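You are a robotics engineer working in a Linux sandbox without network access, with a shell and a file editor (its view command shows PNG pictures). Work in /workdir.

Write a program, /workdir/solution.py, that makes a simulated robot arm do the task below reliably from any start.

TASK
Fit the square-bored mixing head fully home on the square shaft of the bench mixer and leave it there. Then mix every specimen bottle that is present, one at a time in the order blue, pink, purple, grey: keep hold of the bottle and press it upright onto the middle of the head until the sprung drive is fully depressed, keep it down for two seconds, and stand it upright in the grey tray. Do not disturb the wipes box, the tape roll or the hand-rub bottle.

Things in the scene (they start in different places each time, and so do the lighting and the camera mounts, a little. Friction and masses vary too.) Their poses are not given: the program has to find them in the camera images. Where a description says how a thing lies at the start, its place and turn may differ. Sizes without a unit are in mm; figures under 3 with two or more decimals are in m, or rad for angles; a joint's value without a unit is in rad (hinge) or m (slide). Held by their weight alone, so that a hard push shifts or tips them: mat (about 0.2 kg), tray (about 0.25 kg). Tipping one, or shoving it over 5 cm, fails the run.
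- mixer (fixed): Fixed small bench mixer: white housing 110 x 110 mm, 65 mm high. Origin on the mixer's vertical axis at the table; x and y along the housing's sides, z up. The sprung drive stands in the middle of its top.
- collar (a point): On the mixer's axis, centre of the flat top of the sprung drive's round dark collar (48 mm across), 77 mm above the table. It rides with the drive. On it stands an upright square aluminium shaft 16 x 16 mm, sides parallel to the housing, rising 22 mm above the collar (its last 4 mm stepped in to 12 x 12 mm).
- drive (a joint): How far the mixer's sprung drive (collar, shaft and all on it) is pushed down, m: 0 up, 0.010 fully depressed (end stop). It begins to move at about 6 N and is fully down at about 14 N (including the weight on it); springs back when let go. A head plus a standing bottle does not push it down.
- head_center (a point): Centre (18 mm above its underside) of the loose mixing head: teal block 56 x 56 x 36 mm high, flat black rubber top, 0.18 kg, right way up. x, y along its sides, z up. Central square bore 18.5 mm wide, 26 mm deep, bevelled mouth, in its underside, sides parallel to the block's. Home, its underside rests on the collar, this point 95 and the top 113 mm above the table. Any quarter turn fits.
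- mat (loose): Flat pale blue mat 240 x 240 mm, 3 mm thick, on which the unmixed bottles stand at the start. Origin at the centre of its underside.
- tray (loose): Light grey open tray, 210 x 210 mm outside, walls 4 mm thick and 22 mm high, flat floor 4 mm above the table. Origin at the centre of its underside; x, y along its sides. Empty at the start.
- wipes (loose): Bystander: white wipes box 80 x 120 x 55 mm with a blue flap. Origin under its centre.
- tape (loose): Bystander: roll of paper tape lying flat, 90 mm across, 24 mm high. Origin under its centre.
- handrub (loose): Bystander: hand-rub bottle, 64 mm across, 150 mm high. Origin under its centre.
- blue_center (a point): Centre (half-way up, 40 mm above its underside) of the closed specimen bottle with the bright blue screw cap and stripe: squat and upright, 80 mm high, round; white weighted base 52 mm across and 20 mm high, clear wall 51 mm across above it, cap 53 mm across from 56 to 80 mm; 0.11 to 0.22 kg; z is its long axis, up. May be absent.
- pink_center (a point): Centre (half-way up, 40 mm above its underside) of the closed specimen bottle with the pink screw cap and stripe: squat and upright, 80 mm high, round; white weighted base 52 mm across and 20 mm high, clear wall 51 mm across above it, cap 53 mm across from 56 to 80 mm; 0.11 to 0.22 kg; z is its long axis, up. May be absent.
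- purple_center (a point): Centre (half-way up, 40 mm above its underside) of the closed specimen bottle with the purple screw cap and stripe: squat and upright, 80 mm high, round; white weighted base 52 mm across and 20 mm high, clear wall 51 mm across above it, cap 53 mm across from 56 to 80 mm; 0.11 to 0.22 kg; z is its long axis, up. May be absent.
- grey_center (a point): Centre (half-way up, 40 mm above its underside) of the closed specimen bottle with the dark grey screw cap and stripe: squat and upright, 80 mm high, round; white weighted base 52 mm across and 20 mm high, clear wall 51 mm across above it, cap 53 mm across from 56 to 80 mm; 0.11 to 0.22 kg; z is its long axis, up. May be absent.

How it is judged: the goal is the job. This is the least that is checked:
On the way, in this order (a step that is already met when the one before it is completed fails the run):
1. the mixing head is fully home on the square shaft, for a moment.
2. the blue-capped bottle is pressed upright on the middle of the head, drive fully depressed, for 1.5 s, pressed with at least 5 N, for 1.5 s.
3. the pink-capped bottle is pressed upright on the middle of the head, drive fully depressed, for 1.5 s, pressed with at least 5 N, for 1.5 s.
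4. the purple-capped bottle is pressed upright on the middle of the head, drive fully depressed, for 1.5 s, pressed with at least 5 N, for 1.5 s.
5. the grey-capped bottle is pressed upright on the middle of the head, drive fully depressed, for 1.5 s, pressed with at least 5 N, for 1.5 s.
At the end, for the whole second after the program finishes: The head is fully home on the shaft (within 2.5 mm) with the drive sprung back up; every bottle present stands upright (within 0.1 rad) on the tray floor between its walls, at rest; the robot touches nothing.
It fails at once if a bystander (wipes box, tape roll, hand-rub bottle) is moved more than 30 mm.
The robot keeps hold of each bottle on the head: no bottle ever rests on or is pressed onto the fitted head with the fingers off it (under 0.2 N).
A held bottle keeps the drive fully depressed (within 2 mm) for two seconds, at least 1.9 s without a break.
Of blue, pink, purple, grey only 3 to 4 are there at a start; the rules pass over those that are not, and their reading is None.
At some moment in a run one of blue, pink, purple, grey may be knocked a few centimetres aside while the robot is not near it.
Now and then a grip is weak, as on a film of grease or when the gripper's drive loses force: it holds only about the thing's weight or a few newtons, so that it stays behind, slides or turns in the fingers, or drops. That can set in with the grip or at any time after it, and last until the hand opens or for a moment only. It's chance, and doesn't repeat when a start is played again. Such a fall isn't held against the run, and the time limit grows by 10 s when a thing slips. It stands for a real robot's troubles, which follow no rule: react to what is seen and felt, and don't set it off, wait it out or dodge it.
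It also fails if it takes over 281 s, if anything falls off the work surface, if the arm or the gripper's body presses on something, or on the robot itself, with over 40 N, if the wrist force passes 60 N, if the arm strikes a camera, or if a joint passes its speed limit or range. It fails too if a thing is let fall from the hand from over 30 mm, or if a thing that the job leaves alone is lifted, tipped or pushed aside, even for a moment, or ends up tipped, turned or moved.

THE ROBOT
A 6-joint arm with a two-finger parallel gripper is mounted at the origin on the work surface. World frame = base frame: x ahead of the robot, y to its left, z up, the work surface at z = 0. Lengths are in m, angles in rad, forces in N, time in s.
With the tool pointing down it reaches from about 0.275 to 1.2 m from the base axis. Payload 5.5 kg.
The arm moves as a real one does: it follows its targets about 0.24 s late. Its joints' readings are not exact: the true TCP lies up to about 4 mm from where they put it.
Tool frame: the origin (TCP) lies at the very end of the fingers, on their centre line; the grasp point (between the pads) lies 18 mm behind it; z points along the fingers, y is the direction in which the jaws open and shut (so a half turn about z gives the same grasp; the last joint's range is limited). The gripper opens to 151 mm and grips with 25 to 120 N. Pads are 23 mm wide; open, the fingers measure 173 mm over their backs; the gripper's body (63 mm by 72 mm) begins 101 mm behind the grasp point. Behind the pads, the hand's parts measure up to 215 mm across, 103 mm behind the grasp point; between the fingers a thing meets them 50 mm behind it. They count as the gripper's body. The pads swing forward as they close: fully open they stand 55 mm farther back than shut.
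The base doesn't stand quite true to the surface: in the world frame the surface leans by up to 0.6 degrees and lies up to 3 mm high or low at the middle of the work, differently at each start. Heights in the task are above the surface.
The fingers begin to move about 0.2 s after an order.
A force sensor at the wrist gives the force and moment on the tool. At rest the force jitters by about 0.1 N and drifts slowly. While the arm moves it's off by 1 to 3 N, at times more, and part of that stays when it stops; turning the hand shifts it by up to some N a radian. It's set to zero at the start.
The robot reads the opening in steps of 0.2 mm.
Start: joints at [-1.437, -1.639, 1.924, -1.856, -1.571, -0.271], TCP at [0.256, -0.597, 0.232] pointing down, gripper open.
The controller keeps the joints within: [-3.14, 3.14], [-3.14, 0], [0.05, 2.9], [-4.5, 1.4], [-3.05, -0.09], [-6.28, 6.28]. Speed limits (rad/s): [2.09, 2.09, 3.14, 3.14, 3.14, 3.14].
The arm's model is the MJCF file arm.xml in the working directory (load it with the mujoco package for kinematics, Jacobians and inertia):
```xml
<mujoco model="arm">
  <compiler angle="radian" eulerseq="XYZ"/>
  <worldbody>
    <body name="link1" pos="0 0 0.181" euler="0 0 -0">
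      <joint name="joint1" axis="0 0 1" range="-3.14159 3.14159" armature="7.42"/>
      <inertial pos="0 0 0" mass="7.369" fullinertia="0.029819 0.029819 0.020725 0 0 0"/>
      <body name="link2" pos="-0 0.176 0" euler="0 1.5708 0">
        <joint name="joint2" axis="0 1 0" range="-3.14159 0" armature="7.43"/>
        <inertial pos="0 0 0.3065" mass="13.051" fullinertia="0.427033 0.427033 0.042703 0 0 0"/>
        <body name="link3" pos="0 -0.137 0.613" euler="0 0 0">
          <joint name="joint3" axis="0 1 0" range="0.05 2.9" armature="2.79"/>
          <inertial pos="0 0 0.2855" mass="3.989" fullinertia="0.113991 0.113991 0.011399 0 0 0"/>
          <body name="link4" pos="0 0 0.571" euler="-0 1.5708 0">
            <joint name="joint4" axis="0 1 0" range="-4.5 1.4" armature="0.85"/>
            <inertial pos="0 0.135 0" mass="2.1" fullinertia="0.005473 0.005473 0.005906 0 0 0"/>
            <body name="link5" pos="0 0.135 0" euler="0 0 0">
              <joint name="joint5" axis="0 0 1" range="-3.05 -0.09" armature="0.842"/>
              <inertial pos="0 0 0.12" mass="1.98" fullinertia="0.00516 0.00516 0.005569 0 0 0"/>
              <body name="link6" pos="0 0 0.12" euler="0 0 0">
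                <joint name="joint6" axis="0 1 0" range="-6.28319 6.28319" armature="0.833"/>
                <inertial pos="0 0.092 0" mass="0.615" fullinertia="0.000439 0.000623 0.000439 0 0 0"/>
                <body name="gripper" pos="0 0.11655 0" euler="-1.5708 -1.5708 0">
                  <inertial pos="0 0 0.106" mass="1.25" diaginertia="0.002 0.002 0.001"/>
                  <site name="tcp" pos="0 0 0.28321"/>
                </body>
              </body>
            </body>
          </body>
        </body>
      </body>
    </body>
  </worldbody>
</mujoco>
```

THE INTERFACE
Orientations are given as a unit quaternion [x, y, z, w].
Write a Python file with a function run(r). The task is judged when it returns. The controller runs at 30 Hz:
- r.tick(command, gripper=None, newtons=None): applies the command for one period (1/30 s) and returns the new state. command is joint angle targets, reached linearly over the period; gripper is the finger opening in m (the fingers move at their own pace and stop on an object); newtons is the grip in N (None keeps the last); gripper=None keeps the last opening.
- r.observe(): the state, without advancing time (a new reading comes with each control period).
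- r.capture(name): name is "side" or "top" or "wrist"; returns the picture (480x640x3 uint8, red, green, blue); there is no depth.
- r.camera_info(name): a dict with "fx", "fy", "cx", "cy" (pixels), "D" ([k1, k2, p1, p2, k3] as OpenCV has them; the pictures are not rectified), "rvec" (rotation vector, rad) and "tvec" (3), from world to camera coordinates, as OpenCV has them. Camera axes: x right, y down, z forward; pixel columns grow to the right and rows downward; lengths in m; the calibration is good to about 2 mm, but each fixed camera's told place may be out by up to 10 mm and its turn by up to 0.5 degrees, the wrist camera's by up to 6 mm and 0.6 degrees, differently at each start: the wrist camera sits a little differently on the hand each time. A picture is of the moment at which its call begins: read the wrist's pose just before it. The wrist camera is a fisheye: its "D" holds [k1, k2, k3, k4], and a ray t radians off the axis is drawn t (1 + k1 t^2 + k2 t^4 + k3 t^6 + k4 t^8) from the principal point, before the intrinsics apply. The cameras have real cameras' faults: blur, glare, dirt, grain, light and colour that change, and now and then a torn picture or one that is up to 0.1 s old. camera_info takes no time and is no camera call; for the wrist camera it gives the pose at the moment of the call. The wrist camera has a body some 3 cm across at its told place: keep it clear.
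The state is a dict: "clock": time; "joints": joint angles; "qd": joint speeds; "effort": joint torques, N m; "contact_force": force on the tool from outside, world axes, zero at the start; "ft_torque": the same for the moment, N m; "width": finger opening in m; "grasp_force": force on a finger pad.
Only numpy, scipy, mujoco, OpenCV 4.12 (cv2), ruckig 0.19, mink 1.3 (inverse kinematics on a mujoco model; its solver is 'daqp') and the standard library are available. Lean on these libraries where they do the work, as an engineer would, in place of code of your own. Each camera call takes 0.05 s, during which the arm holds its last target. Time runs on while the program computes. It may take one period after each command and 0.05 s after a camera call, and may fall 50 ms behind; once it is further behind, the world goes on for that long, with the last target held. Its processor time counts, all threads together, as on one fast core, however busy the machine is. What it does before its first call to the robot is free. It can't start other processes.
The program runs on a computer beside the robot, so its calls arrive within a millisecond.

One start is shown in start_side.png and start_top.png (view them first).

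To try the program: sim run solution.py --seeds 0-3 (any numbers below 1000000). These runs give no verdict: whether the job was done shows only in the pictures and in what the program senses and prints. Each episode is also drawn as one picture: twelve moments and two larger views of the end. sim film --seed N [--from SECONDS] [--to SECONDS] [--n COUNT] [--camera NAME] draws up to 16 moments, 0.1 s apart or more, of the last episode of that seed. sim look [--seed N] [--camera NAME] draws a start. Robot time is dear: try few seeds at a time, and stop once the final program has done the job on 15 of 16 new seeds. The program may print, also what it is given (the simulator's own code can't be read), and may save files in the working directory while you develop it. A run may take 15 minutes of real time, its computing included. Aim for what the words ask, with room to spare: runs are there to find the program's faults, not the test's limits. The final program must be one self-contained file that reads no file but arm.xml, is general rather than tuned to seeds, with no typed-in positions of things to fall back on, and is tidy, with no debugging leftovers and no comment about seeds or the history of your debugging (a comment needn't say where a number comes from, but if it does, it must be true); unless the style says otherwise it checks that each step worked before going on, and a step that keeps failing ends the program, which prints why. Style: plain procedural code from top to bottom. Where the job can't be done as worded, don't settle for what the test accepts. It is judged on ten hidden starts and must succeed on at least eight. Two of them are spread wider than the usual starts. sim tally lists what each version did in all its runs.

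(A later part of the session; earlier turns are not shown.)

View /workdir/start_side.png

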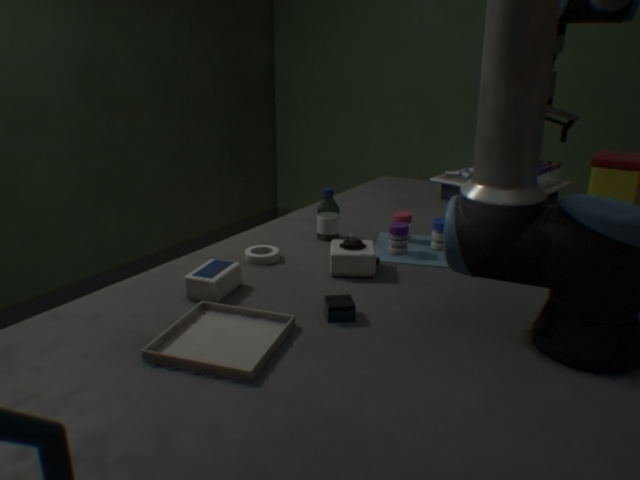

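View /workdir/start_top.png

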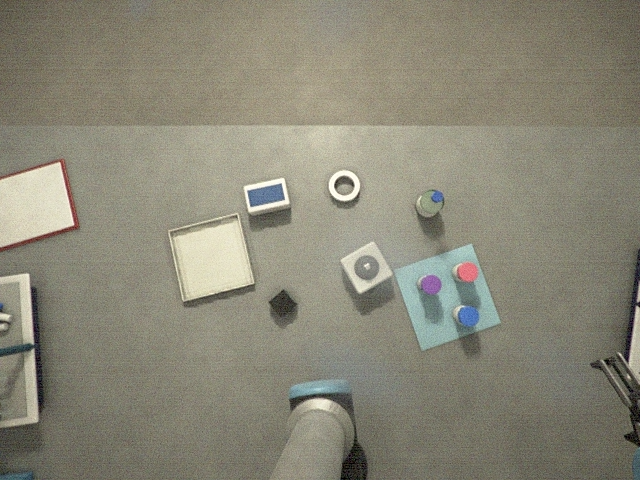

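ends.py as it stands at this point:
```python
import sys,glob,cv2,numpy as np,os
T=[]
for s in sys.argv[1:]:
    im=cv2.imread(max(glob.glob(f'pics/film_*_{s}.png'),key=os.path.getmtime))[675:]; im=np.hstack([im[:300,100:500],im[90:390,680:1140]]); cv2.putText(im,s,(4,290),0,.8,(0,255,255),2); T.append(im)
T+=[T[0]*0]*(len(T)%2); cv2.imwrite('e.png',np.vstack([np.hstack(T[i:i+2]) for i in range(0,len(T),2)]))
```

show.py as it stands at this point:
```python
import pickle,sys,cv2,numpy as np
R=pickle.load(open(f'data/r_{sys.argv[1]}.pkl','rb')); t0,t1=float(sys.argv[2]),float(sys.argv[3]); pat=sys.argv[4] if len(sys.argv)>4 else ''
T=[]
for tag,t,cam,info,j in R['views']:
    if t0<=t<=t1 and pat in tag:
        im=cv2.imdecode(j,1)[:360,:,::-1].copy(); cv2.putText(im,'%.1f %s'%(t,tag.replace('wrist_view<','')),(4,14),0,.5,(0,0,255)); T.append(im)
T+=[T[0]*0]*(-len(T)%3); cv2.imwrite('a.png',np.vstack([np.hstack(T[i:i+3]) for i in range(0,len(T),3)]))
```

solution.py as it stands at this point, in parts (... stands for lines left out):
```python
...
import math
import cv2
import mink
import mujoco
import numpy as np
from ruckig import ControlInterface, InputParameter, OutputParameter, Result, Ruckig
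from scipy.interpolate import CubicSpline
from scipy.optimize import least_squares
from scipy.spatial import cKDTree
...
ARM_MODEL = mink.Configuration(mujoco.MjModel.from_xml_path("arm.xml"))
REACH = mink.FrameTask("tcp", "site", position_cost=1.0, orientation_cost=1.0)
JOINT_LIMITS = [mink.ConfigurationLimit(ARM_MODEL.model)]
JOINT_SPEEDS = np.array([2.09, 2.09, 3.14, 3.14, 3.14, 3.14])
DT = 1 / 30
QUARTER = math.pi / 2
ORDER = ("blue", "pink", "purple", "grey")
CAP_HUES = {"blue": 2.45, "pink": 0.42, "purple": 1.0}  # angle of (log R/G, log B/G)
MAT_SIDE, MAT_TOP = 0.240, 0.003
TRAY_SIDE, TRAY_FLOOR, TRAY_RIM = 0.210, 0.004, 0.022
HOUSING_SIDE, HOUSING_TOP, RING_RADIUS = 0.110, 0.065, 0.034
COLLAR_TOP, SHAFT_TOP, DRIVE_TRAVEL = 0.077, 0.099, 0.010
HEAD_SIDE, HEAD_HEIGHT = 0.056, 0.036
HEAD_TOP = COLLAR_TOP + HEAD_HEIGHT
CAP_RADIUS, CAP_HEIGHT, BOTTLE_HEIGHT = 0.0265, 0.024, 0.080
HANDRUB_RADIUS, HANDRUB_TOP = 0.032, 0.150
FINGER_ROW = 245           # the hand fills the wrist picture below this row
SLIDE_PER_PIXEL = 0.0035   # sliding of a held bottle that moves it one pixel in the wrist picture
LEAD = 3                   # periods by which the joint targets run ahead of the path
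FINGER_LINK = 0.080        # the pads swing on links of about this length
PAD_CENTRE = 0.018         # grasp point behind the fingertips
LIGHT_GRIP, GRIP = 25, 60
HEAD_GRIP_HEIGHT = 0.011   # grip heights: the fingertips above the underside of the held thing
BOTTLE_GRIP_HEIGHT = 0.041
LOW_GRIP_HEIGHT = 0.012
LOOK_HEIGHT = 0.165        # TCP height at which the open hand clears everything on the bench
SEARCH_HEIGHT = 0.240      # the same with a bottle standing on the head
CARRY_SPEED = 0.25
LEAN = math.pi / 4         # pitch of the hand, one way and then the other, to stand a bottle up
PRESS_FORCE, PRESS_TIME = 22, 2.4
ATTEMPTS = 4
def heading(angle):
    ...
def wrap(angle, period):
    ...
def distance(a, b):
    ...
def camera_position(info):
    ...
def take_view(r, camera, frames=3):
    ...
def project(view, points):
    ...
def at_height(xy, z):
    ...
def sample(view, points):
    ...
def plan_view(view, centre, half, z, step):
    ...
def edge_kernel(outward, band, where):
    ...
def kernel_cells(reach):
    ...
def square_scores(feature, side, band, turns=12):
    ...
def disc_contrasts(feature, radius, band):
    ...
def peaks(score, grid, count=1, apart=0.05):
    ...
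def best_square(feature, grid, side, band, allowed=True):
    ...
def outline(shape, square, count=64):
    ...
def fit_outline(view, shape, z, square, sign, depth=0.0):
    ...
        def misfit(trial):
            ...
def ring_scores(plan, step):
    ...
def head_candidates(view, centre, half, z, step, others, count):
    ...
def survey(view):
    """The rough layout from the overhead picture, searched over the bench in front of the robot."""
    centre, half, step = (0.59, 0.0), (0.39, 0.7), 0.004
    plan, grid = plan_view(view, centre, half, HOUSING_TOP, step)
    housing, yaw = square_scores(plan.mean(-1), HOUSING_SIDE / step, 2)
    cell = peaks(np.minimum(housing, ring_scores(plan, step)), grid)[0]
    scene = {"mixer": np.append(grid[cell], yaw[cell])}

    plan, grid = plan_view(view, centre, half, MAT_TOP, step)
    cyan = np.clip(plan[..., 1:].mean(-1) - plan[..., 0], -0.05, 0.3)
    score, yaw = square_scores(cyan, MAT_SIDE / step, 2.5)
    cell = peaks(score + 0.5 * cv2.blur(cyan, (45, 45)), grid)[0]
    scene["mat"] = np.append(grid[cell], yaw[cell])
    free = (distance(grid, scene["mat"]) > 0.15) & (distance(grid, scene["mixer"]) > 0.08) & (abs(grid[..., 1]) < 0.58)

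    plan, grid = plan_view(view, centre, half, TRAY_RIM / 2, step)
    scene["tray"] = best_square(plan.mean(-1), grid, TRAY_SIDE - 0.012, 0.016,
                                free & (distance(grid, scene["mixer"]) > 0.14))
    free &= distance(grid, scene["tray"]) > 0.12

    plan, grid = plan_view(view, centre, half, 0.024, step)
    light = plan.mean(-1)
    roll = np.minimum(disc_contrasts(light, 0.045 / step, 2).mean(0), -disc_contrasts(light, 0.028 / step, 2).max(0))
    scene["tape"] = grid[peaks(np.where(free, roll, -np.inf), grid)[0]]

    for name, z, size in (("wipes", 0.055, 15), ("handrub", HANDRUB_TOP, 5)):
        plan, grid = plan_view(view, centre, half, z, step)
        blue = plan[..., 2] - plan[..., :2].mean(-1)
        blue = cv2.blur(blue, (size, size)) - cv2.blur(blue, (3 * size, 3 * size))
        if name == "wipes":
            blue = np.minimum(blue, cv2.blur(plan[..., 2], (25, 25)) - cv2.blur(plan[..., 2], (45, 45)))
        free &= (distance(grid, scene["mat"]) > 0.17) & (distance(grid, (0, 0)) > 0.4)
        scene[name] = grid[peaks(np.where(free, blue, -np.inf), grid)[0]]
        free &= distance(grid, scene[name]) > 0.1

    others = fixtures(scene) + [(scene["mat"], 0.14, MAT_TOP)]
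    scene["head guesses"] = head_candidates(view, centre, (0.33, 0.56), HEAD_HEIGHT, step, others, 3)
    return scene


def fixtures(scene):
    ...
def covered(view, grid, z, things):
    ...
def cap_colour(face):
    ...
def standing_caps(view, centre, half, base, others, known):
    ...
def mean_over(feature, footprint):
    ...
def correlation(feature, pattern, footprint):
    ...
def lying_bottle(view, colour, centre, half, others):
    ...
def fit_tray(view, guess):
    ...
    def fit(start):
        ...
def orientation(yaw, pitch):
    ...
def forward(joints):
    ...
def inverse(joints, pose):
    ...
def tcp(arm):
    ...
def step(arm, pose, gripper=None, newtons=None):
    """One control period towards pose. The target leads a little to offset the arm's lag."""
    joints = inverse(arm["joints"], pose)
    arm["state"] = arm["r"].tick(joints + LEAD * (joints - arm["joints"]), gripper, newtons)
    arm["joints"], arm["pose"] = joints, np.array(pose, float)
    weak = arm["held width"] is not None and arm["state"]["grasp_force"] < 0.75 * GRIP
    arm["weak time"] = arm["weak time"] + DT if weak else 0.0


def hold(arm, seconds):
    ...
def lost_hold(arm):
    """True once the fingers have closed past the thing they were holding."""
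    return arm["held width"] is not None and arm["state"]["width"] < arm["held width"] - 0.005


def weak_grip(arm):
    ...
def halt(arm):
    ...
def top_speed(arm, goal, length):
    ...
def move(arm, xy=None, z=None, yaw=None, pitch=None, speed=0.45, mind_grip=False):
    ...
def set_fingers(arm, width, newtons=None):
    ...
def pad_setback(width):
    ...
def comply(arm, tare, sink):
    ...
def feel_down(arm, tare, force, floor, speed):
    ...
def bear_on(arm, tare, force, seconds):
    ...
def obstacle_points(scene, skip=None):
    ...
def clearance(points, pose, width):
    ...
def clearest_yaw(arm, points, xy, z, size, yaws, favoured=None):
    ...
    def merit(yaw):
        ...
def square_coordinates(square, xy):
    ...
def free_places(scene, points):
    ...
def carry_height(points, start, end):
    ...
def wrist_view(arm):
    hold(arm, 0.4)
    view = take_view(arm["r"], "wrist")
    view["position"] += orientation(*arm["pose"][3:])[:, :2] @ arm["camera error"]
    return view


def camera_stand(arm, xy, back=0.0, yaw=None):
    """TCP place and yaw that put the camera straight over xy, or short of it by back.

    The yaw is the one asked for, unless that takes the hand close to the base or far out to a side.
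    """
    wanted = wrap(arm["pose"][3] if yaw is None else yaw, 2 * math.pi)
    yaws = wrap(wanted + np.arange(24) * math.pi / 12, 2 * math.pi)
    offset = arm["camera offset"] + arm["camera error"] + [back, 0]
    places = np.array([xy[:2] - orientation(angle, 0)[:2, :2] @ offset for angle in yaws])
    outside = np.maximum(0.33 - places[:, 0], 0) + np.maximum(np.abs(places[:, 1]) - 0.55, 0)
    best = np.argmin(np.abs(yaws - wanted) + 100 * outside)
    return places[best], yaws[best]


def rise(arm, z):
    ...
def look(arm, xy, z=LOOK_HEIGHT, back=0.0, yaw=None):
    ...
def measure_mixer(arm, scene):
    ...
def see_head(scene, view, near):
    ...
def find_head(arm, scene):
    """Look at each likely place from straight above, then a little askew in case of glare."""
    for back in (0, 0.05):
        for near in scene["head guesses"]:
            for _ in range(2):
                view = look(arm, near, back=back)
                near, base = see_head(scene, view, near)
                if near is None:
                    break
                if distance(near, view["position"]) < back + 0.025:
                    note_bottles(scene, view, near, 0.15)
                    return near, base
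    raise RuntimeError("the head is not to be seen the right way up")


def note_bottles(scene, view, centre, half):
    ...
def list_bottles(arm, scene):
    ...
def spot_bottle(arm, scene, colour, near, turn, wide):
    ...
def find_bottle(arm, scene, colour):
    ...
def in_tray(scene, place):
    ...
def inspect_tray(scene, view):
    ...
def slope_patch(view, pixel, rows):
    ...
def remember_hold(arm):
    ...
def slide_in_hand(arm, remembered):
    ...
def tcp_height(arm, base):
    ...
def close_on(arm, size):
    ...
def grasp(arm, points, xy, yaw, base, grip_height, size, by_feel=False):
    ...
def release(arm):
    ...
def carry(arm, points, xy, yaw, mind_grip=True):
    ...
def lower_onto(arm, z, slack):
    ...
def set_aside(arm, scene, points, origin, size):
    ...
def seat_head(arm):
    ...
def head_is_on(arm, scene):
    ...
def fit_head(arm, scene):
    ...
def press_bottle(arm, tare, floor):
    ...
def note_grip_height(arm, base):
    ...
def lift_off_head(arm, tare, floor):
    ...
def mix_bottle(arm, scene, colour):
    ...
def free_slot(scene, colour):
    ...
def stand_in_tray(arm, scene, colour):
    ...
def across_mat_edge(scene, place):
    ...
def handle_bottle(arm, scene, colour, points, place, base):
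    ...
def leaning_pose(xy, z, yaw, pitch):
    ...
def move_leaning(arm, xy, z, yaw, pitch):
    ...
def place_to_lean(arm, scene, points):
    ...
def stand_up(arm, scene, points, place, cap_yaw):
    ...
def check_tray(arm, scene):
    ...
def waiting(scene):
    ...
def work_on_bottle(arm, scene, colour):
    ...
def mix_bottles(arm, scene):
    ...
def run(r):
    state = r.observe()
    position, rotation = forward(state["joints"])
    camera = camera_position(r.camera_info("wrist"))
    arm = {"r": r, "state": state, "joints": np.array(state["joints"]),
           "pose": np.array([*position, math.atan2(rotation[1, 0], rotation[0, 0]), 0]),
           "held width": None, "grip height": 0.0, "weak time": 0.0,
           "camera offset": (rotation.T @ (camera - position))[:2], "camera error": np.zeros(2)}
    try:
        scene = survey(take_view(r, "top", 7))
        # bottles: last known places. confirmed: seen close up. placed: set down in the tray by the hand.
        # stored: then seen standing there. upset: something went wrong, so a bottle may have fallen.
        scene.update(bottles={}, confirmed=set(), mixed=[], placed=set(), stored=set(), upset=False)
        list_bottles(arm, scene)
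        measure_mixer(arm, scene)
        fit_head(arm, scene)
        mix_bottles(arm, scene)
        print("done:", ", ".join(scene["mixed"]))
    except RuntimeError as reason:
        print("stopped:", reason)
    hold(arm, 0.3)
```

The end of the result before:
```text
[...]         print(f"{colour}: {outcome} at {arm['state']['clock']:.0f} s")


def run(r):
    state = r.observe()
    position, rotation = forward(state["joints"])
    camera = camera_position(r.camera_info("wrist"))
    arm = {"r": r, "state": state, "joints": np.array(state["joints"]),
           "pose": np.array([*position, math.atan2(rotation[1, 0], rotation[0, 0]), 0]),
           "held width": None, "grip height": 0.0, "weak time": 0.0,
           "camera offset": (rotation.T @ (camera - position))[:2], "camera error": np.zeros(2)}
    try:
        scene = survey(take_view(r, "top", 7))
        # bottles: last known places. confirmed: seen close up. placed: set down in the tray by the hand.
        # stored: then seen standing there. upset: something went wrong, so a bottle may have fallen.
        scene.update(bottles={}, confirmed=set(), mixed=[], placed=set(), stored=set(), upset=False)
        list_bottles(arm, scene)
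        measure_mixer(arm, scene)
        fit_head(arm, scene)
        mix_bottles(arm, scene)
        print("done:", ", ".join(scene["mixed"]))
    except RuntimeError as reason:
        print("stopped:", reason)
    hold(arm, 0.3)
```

```bash
cd /workdir; md5sum solution.py; sim run solution.py --seeds 5000-5007 | grep -v drawn; python ends.py 5000 5001 5002 5003 5004 5005 5006 5007
```

View /workdir/e.png

```text
09d87c419572cddea43c92c8c6f948c7  solution.py
seed 5000: ran (139.48 s, 4.92 s of it while the program computed)
  peaks (forces smoothed over 0.04 s; joint_speed as a share of its limit): {'wrist_N': 22.79, 'joint_speed': 0.6}
  printed:
    head: home at 32 s
    blue: mixed, stands in the tray at 64 s
    pink: mixed, stands in the tray at 95 s
    purple: slipped on lifting at 106 s
    purple: mixed, stands in the tray at 137 s
    done: blue, pink, purple
seed 5001: ran (41.95 s, 2.2 s of it while the program computed)
  peaks (forces smoothed over 0.04 s; joint_speed as a share of its limit): {'wrist_N': 17.64, 'joint_speed': 0.6}
  printed:
    head: not fitted yet (weak grip)
    stopped: the head is not to be seen the right way up
seed 5002: ran (169.77 s, 5.18 s of it while the program computed)
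  peaks (forces smoothed over 0.04 s; joint_speed as a share of its limit): {'wrist_N': 21.45, 'joint_speed': 0.65}
  printed:
    head: home at 32 s
    blue: mixed, stands in the tray at 66 s
    pink: mixed, stands in the tray at 100 s
    purple: mixed, stands in the tray at 134 s
    grey: mixed, stands in the tray at 168 s
    done: blue, pink, purple, grey
seed 5003: ran (160.35 s, 5.3 s of it while the program computed)
  peaks (forces smoothed over 0.04 s; joint_speed as a share of its limit): {'wrist_N': 21.14, 'joint_speed': 0.59}
  printed:
    head: home at 31 s
    blue: mixed, stands in the tray at 61 s
    pink: mixed, stands in the tray at 93 s
    purple: mixed, stands in the tray at 125 s
    grey: mixed, stands in the tray at 158 s
    done: blue, pink, purple, grey
seed 5004: ran (15.03 s, 1.82 s of it while the program computed)
  peaks (forces smoothed over 0.04 s; joint_speed as a share of its limit): {'wrist_N': 1.46, 'joint_speed': 0.59}
  printed:
    stopped: fewer than three bottles are to be seen
seed 5005: ran (130.4 s, 4.5 s of it while the program computed)
  peaks (forces smoothed over 0.04 s; joint_speed as a share of its limit): {'wrist_N': 21.15, 'joint_speed': 0.61}
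  printed:
    head: home at 32 s
    blue: mixed, stands in the tray at 64 s
    pink: mixed, stands in the tray at 96 s
    grey: mixed, stands in the tray at 128 s
    done: blue, pink, grey
seed 5006: ran (143.7 s, 11.12 s of it while the program computed)
  peaks (forces smoothed over 0.04 s; joint_speed as a share of its limit): {'wrist_N': 24.32, 'joint_speed': 0.6}
  printed:
    head: home at 35 s
    blue: slipped on lifting at 46 s
    blue: slipped on lifting at 56 s
    blue: mixed, stands in the tray at 86 s
    pink: not seen in the tray at 120 s
    stopped: the pink bottle is not to be found
seed 5007: ran (15.11 s, 1.82 s of it while the program computed)
  peaks (forces smoothed over 0.04 s; joint_speed as a share of its limit): {'wrist_N': 1.47, 'joint_speed': 0.59}
  printed:
    stopped: fewer than three bottles are to be seen
8 run
```

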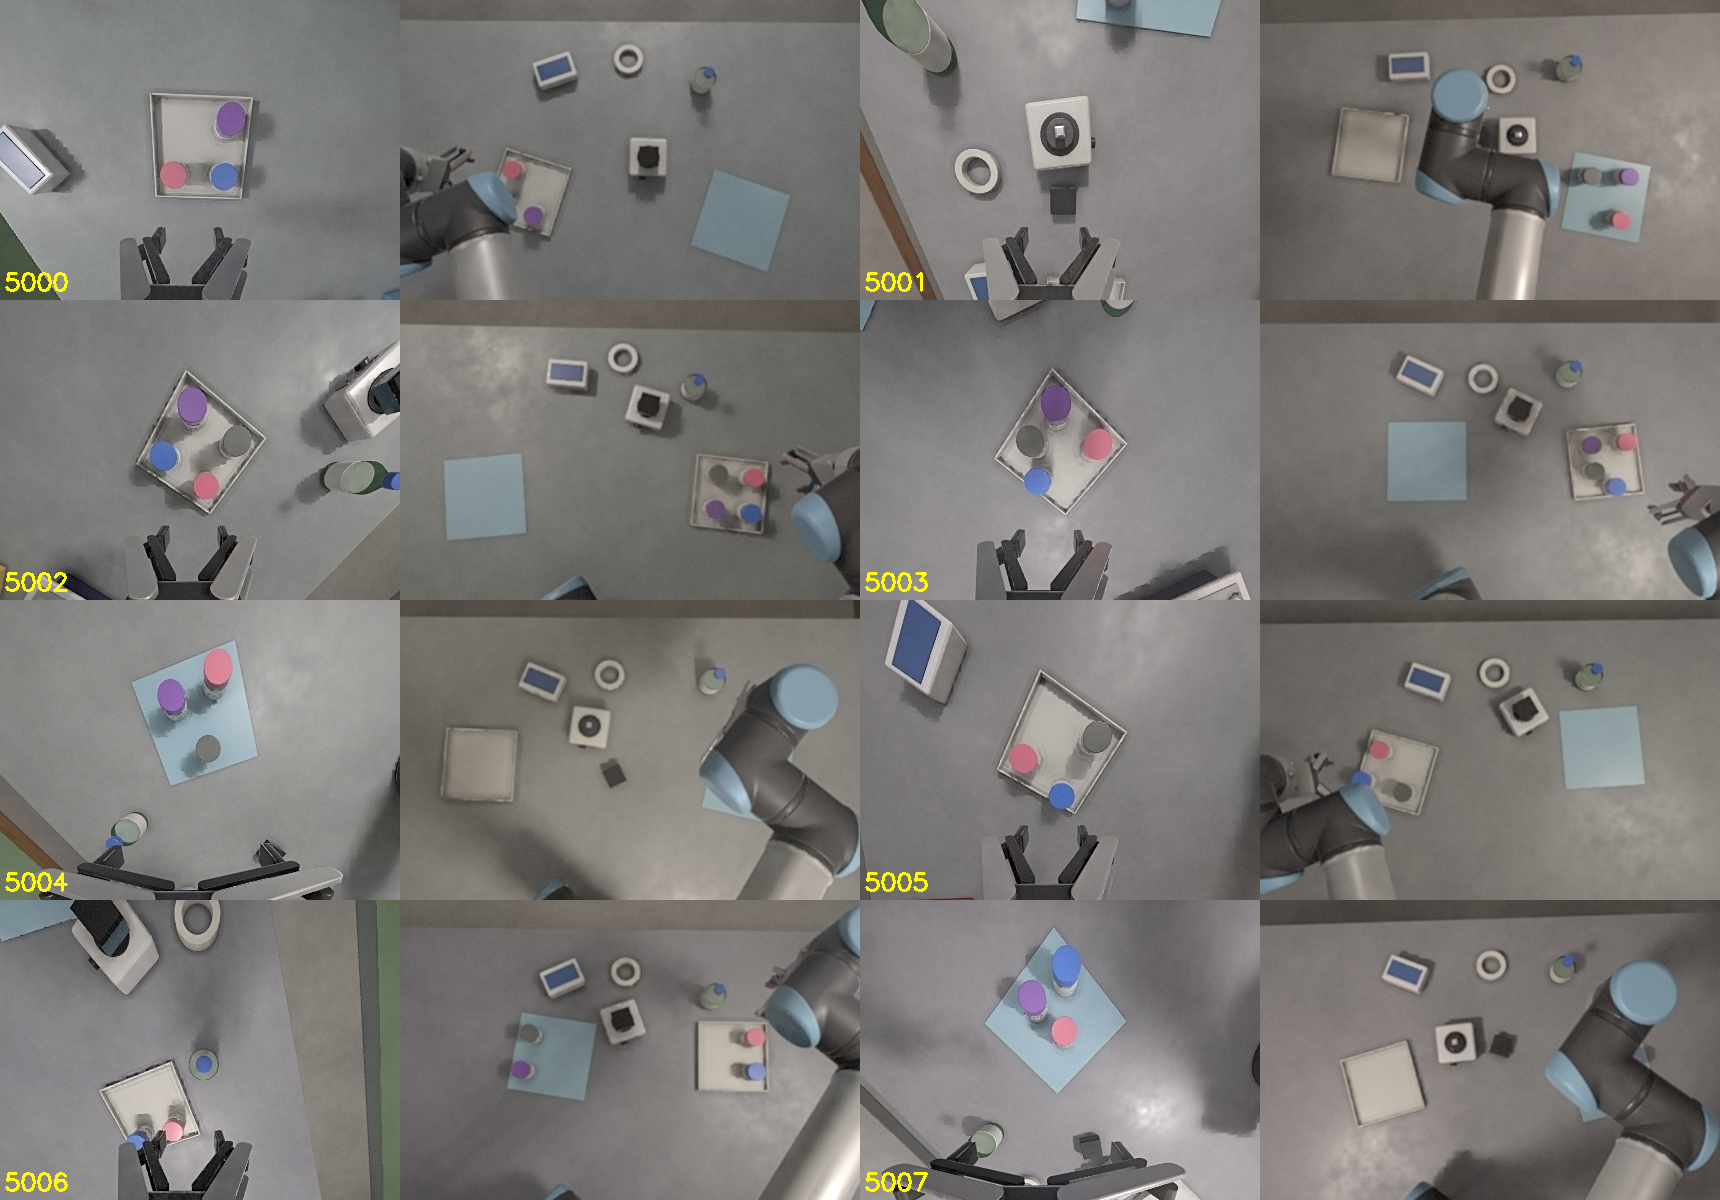

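```bash
cd /workdir; cat > p4.py <<'E'
def _run(r):
    state = r.observe(); position, rotation = forward(state["joints"])
    arm = {"r": r, "state": state, "joints": np.array(state["joints"]), "held width": None,"weak time":0,
           "pose": np.array([*position, math.atan2(rotation[1, 0], rotation[0, 0]), 0]),
           "camera offset": np.array([.0908,.0125]), "camera error": np.zeros(2)}
    scene = survey(take_view(r, "top", 7)); scene.update(bottles={}, mixed=[])
    def bottle_look(back,turn,z):
        v=look(arm,scene['mat'],z,back,arm['pose'][3]+turn); return sorted(note_bottles(scene,v,scene['mat'],.2))
    print(bottle_look(.05,0,SEARCH_HEIGHT),bottle_look(.1,1.6,SEARCH_HEIGHT),bottle_look(0,0,LOOK_HEIGHT))
    def head_look():
        g=scene['head guesses'][0]; v=look(arm,g); return g,see_head(scene,v,g)
    print(head_look())
    def mixer_look(): look(arm,scene['mixer'])
    mixer_look()
E
cat dev.py p4.py > probe4.py; sim run probe4.py --seeds 5001,5004,5006,5007 | grep -v -e drawn -e peaks; python - <<'E'
import pickle,cv2,numpy as np,glob,os
T=[]
for f in sorted(glob.glob('data/r_*'),key=os.path.getmtime)[-4:]:
  for tag,t,cam,info,j in pickle.load(open(f,'rb'))['views'][1:]:
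    im=cv2.imdecode(j,1)[:280,130:510,::-1].copy(); cv2.putText(im,f[-12:-4],(4,14),0,.5,(0,0,255)); T.append(im)
cv2.imwrite('a.png',np.vstack([np.hstack(T[i:i+5]) for i in range(0,len(T),5)]))
E
```

View /workdir/a.png

```text
seed 5001: ran (14.72 s, 1.92 s of it while the program computed)
  printed:
    ['grey'] ['grey', 'pink', 'purple'] ['pink']
    (array([0.586 , 0.032 , 1.0472]), (array([0.5914, 0.0351, 1.1783]), 0))
    data/r_27261396.pkl
    L L L L L
seed 5004: ran (14.02 s, 1.95 s of it while the program computed)
  printed:
    ['purple'] ['grey', 'purple'] ['grey', 'purple']
    (array([0.47  , 0.004 , 0.5236]), (array([0.4738, 0.0013, 0.4669]), 0))
    data/r_27258591.pkl
    L L L L L
seed 5006: ran (14.13 s, 1.87 s of it while the program computed)
  printed:
    ['grey'] ['blue', 'grey', 'pink', 'purple'] ['blue', 'grey', 'pink', 'purple']
    (array([0.618 , 0.068 , 1.2217]), (None, 0))
    data/r_27258917.pkl
    L L L L L
seed 5007: ran (13.78 s, 1.95 s of it while the program computed)
  printed:
    ['grey'] [] []
    (array([ 0.562 , -0.056 ,  1.3963]), (array([ 0.5576, -0.0446,  1.2285]), 0))
    data/r_27261609.pkl
    L L L L L
4 run
```

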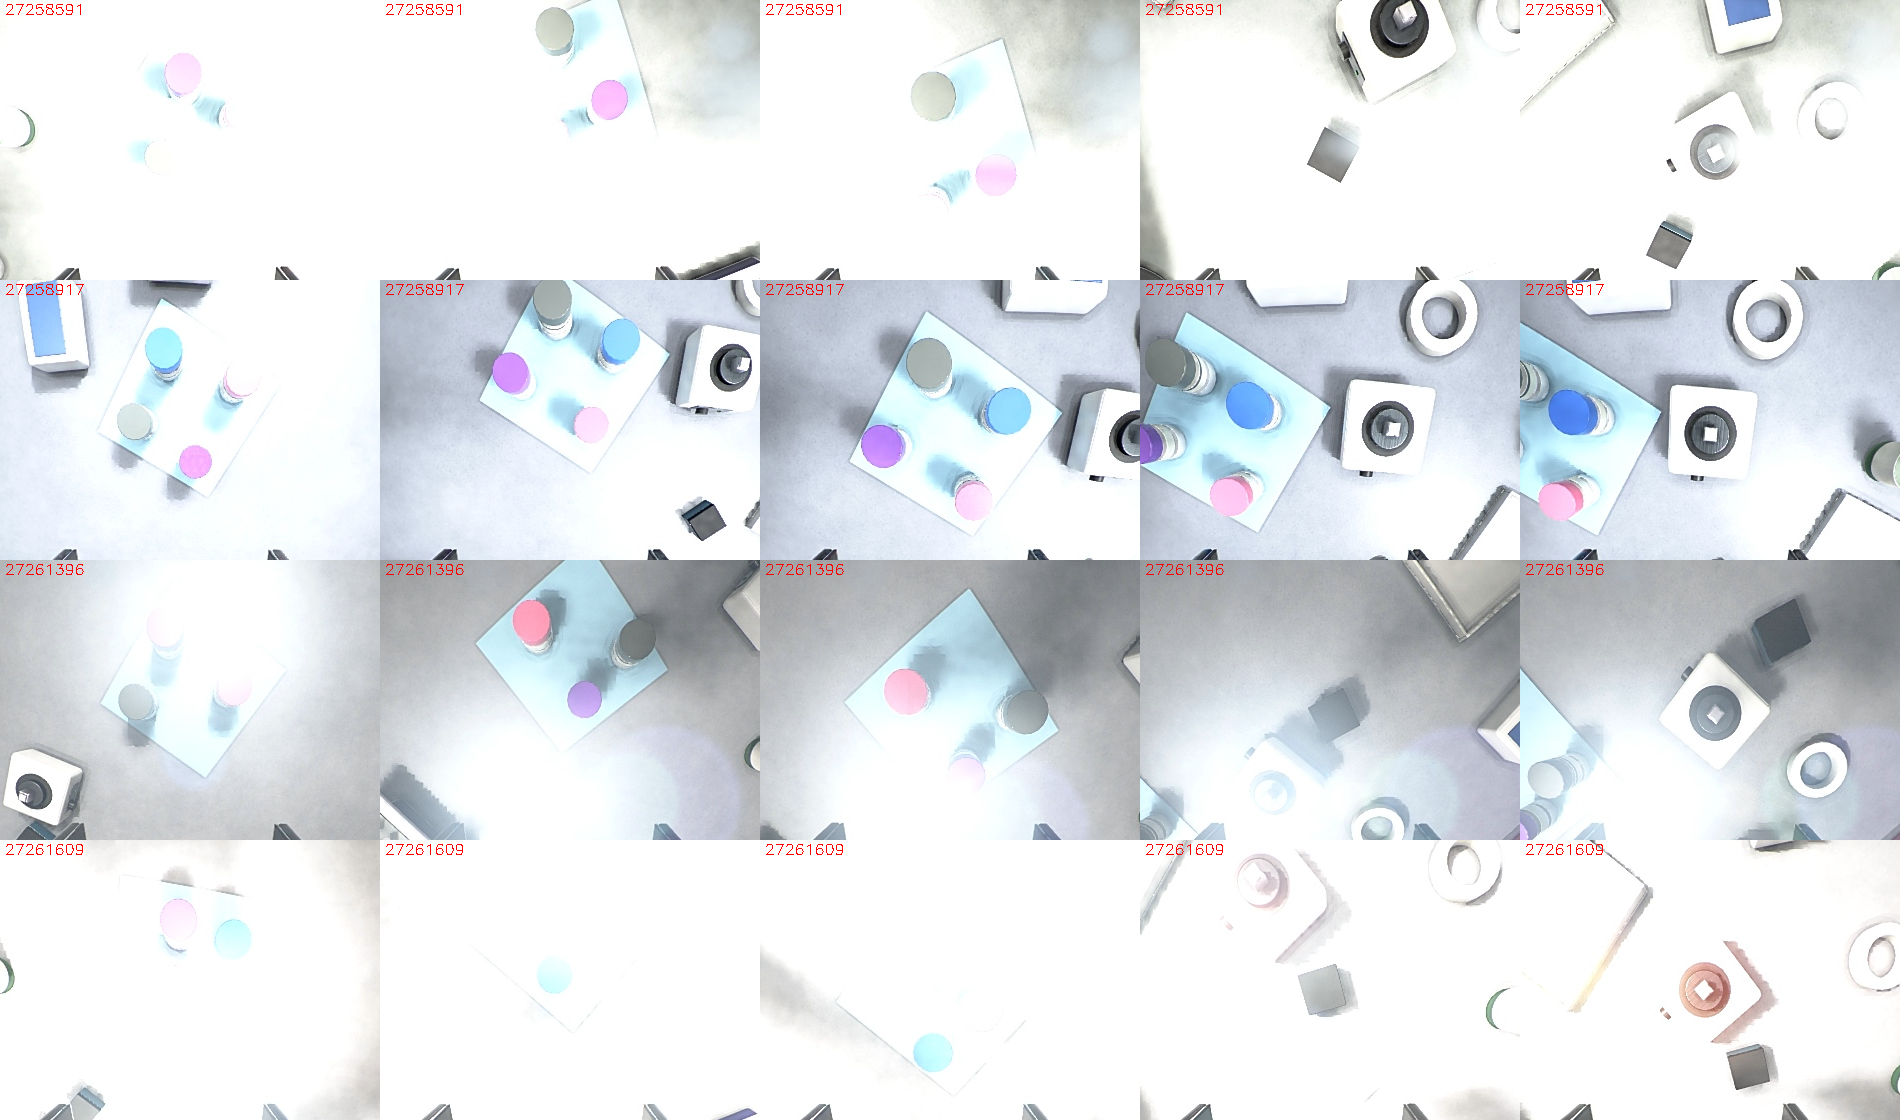

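```bash
cd /workdir; python - <<'E'
import pickle,cv2,numpy as np,glob,os
F=sorted(glob.glob('data/r_*'),key=os.path.getmtime); T=[]
for f in F:
  V=pickle.load(open(f,'rb'))['views']
  print(f[-12:-4],'top',int(np.median(cv2.imdecode(V[0][4],0)[150:350,150:500])),'hand',' '.join('%d:%d/%d'%(v[1],np.median(cv2.imdecode(v[4],0)[40:260,150:490]),np.median(cv2.imdecode(v[4],0)[440:470,230:380])) for v in V[1:] if 'look' in v[0])[:330])
for f in F[-4:]: T.append(cv2.imdecode(pickle.load(open(f,'rb'))['views'][0][4],1)[...,::-1])
cv2.imwrite('a.png',np.vstack([np.hstack(T[:2]),np.hstack(T[2:])]))
E
cat > p5.py <<'E'
def _run(r):
    state = r.observe(); position, rotation = forward(state["joints"])
    arm = {"r": r, "state": state, "joints": np.array(state["joints"]), "held width": None,"weak time":0,
           "pose": np.array([*position, math.atan2(rotation[1, 0], rotation[0, 0]), 0]),
           "camera offset": np.array([.0908,.0125]), "camera error": np.zeros(2)}
    scene = survey(take_view(r, "top", 7)); take_view(r,'side'); wrist_view(arm)
    look(arm,scene['mat'],SEARCH_HEIGHT,.05)
    for k in range(4): hold(arm,2.5); wrist_view(arm)
    for y in (0,1.57,3.1,-1.57): look(arm,scene['mat'],LOOK_HEIGHT,.2,y)
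    look(arm,scene['mat'],LOOK_HEIGHT,0,0); move(arm,z=.07); wrist_view(arm); rise(arm,.2)
E
cat dev.py p5.py > probe5.py; sim run probe5.py --seeds 5007 | grep data; cp a.png b.png; python show.py $(ls -t data | head -1 | sed 's/r_//;s/.pkl//') 1 300
```

View /workdir/b.png

View /workdir/a.png

```text
22932597 top 199 hand 4:236/120 7:226/165 9:200/90 12:198/104 14:229/109 30:209/107 32:220/114 59:222/112 62:210/110 89:221/113 92:227/113 120:224/117 123:236/111 151:225/120 155:239/159 156:239/161
23008879 top 114 hand 3:191/111 5:183/184 8:190/130 11:178/154 14:175/91 16:179/95 32:176/94 34:171/101 63:181/93 66:175/89 94:184/94 97:179/92 126:183/95 128:193/158 131:182/128 144:181/126 174:192/158 176:192/158
23336064 top 148 hand 3:210/117 6:183/107 8:190/77 11:201/197 13:197/175 29:190/189 32:200/164 49:182/100 53:208/103 71:197/141 76:198/152 85:213/97 87:195/215
24499059 top 119 hand 3:233/133 5:227/207 8:239/130 11:233/190 14:229/119 15:223/119 32:229/182 34:223/182 46:229/179 74:229/154 78:229/182 105:214/183 107:216/184 117:223/175 128:223/175 139:223/176 158:223/174
24625763 top 114 hand 3:227/116 6:239/164 9:238/203 11:218/81 14:206/104 16:207/103 32:211/110 34:218/116 44:218/116 56:229/118 58:223/111 62:231/135 66:217/144 69:219/113 99:217/115 130:211/99 133:222/117 158:205/101 160:213/102 163:220/112 193:235/208 211:225/189 214:222/193 244:231/177
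24960866 top 126 hand 3:227/162 6:230/106 9:202/113 11:208/92 14:212/159 16:213/187 32:212/156 34:212/166 36:214/166 66:202/178 69:210/169 99:213/162 102:228/142 132:214/165
24968578 top 122 hand 4:201/171 7:199/110 10:189/105 12:186/116 15:207/157 17:201/161 33:201/125 35:198/112 65:205/150 68:205/156 97:200/143 100:209/154 130:198/135
24992843 top 145 hand 4:205/114 6:199/104 9:208/166 12:200/100 14:154/123 16:146/113 32:158/107 35:225/112 64:188/95 67:204/102 97:188/99 99:188/102 102:210/113 104:189/123 107:194/103 109:217/133 111:204/121 141:196/112
25103568 top 120 hand 5:221/118 7:187/110 10:200/81 13:217/209 15:219/210 29:223/213 45:220/191 47:229/179 57:228/180 87:201/192 90:219/171 120:201/195 123:196/163 153:196/209 156:201/131 186:196/212
25600240 top 104 hand 3:227/105 6:181/85 8:187/69 11:222/184 13:229/193 29:230/192 31:221/192 60:207/153 63:234/183 64:234/187 92:210/166 95:219/193 123:219/174 126:218/184 153:220/176
25647037 top 149 hand 4:252/159 7:241/234 10:248/151 13:243/206 15:251/141 17:240/135 33:248/137 35:246/140 55:246/161 65:246/161 92:227/155 95:242/188 96:243/190 125:228/163 128:253/188 156:227/166
25652356 top 128 hand 4:236/156 7:247/180 9:243/129 12:245/160 14:252/152 31:252/188 33:211/201 62:239/152 64:228/182 66:224/188 77:226/198 106:236/161 109:212/204 138:237/162 141:235/209 169:238/165
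25708297 top 109 hand 4:214/164 7:213/168 10:183/77 12:183/95 14:184/96 31:208/92 33:199/96 34:195/94 65:209/102 67:206/103 87:207/100 115:208/102 118:222/106 137:210/99 165:209/102 168:205/103 197:207/106
25839001 top 107 hand 4:202/152 7:199/180 10:204/103 13:195/160 15:204/105 17:199/108 33:197/105 36:202/111 65:193/103 68:189/95 70:191/96 98:192/103 101:205/100 129:192/104
25975728 top 157 hand 3:235/130 6:221/140 8:214/98 11:230/124 13:234/122 29:214/109 32:213/108 62:216/111 65:220/120 96:209/111 99:229/112 130:204/108 132:224/121 161:204/111
26137633 top 120 hand 4:230/182 7:228/117 10:238/127 13:216/101 15:238/147 17:239/132 28:243/144 30:244/137 32:240/144 33:239/147 35:242/152 37:236/147
26471936 top 108 hand 4:231/113 7:222/168 10:199/180 13:209/134 16:200/126 17:200/139 32:201/115 49:210/123 51:235/135 91:220/204 119:212/199 122:204/195 151:224/199 155:216/178 156:218/172 172:211/205 199:221/196 204:227/133
27258591 top 104 hand 3:255/178 6:255/186 8:255/180 10:255/192 12:255/172
27258917 top 136 hand 4:254/238 7:246/120 9:230/114 11:230/103 12:233/104
27261396 top 110 hand 3:227/208 7:216/114 8:216/113 11:203/115 13:204/117
27261609 top 124 hand 3:255/191 6:255/255 8:255/255 10:255/246 12:255/209
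    data/r_27359338.pkl
```

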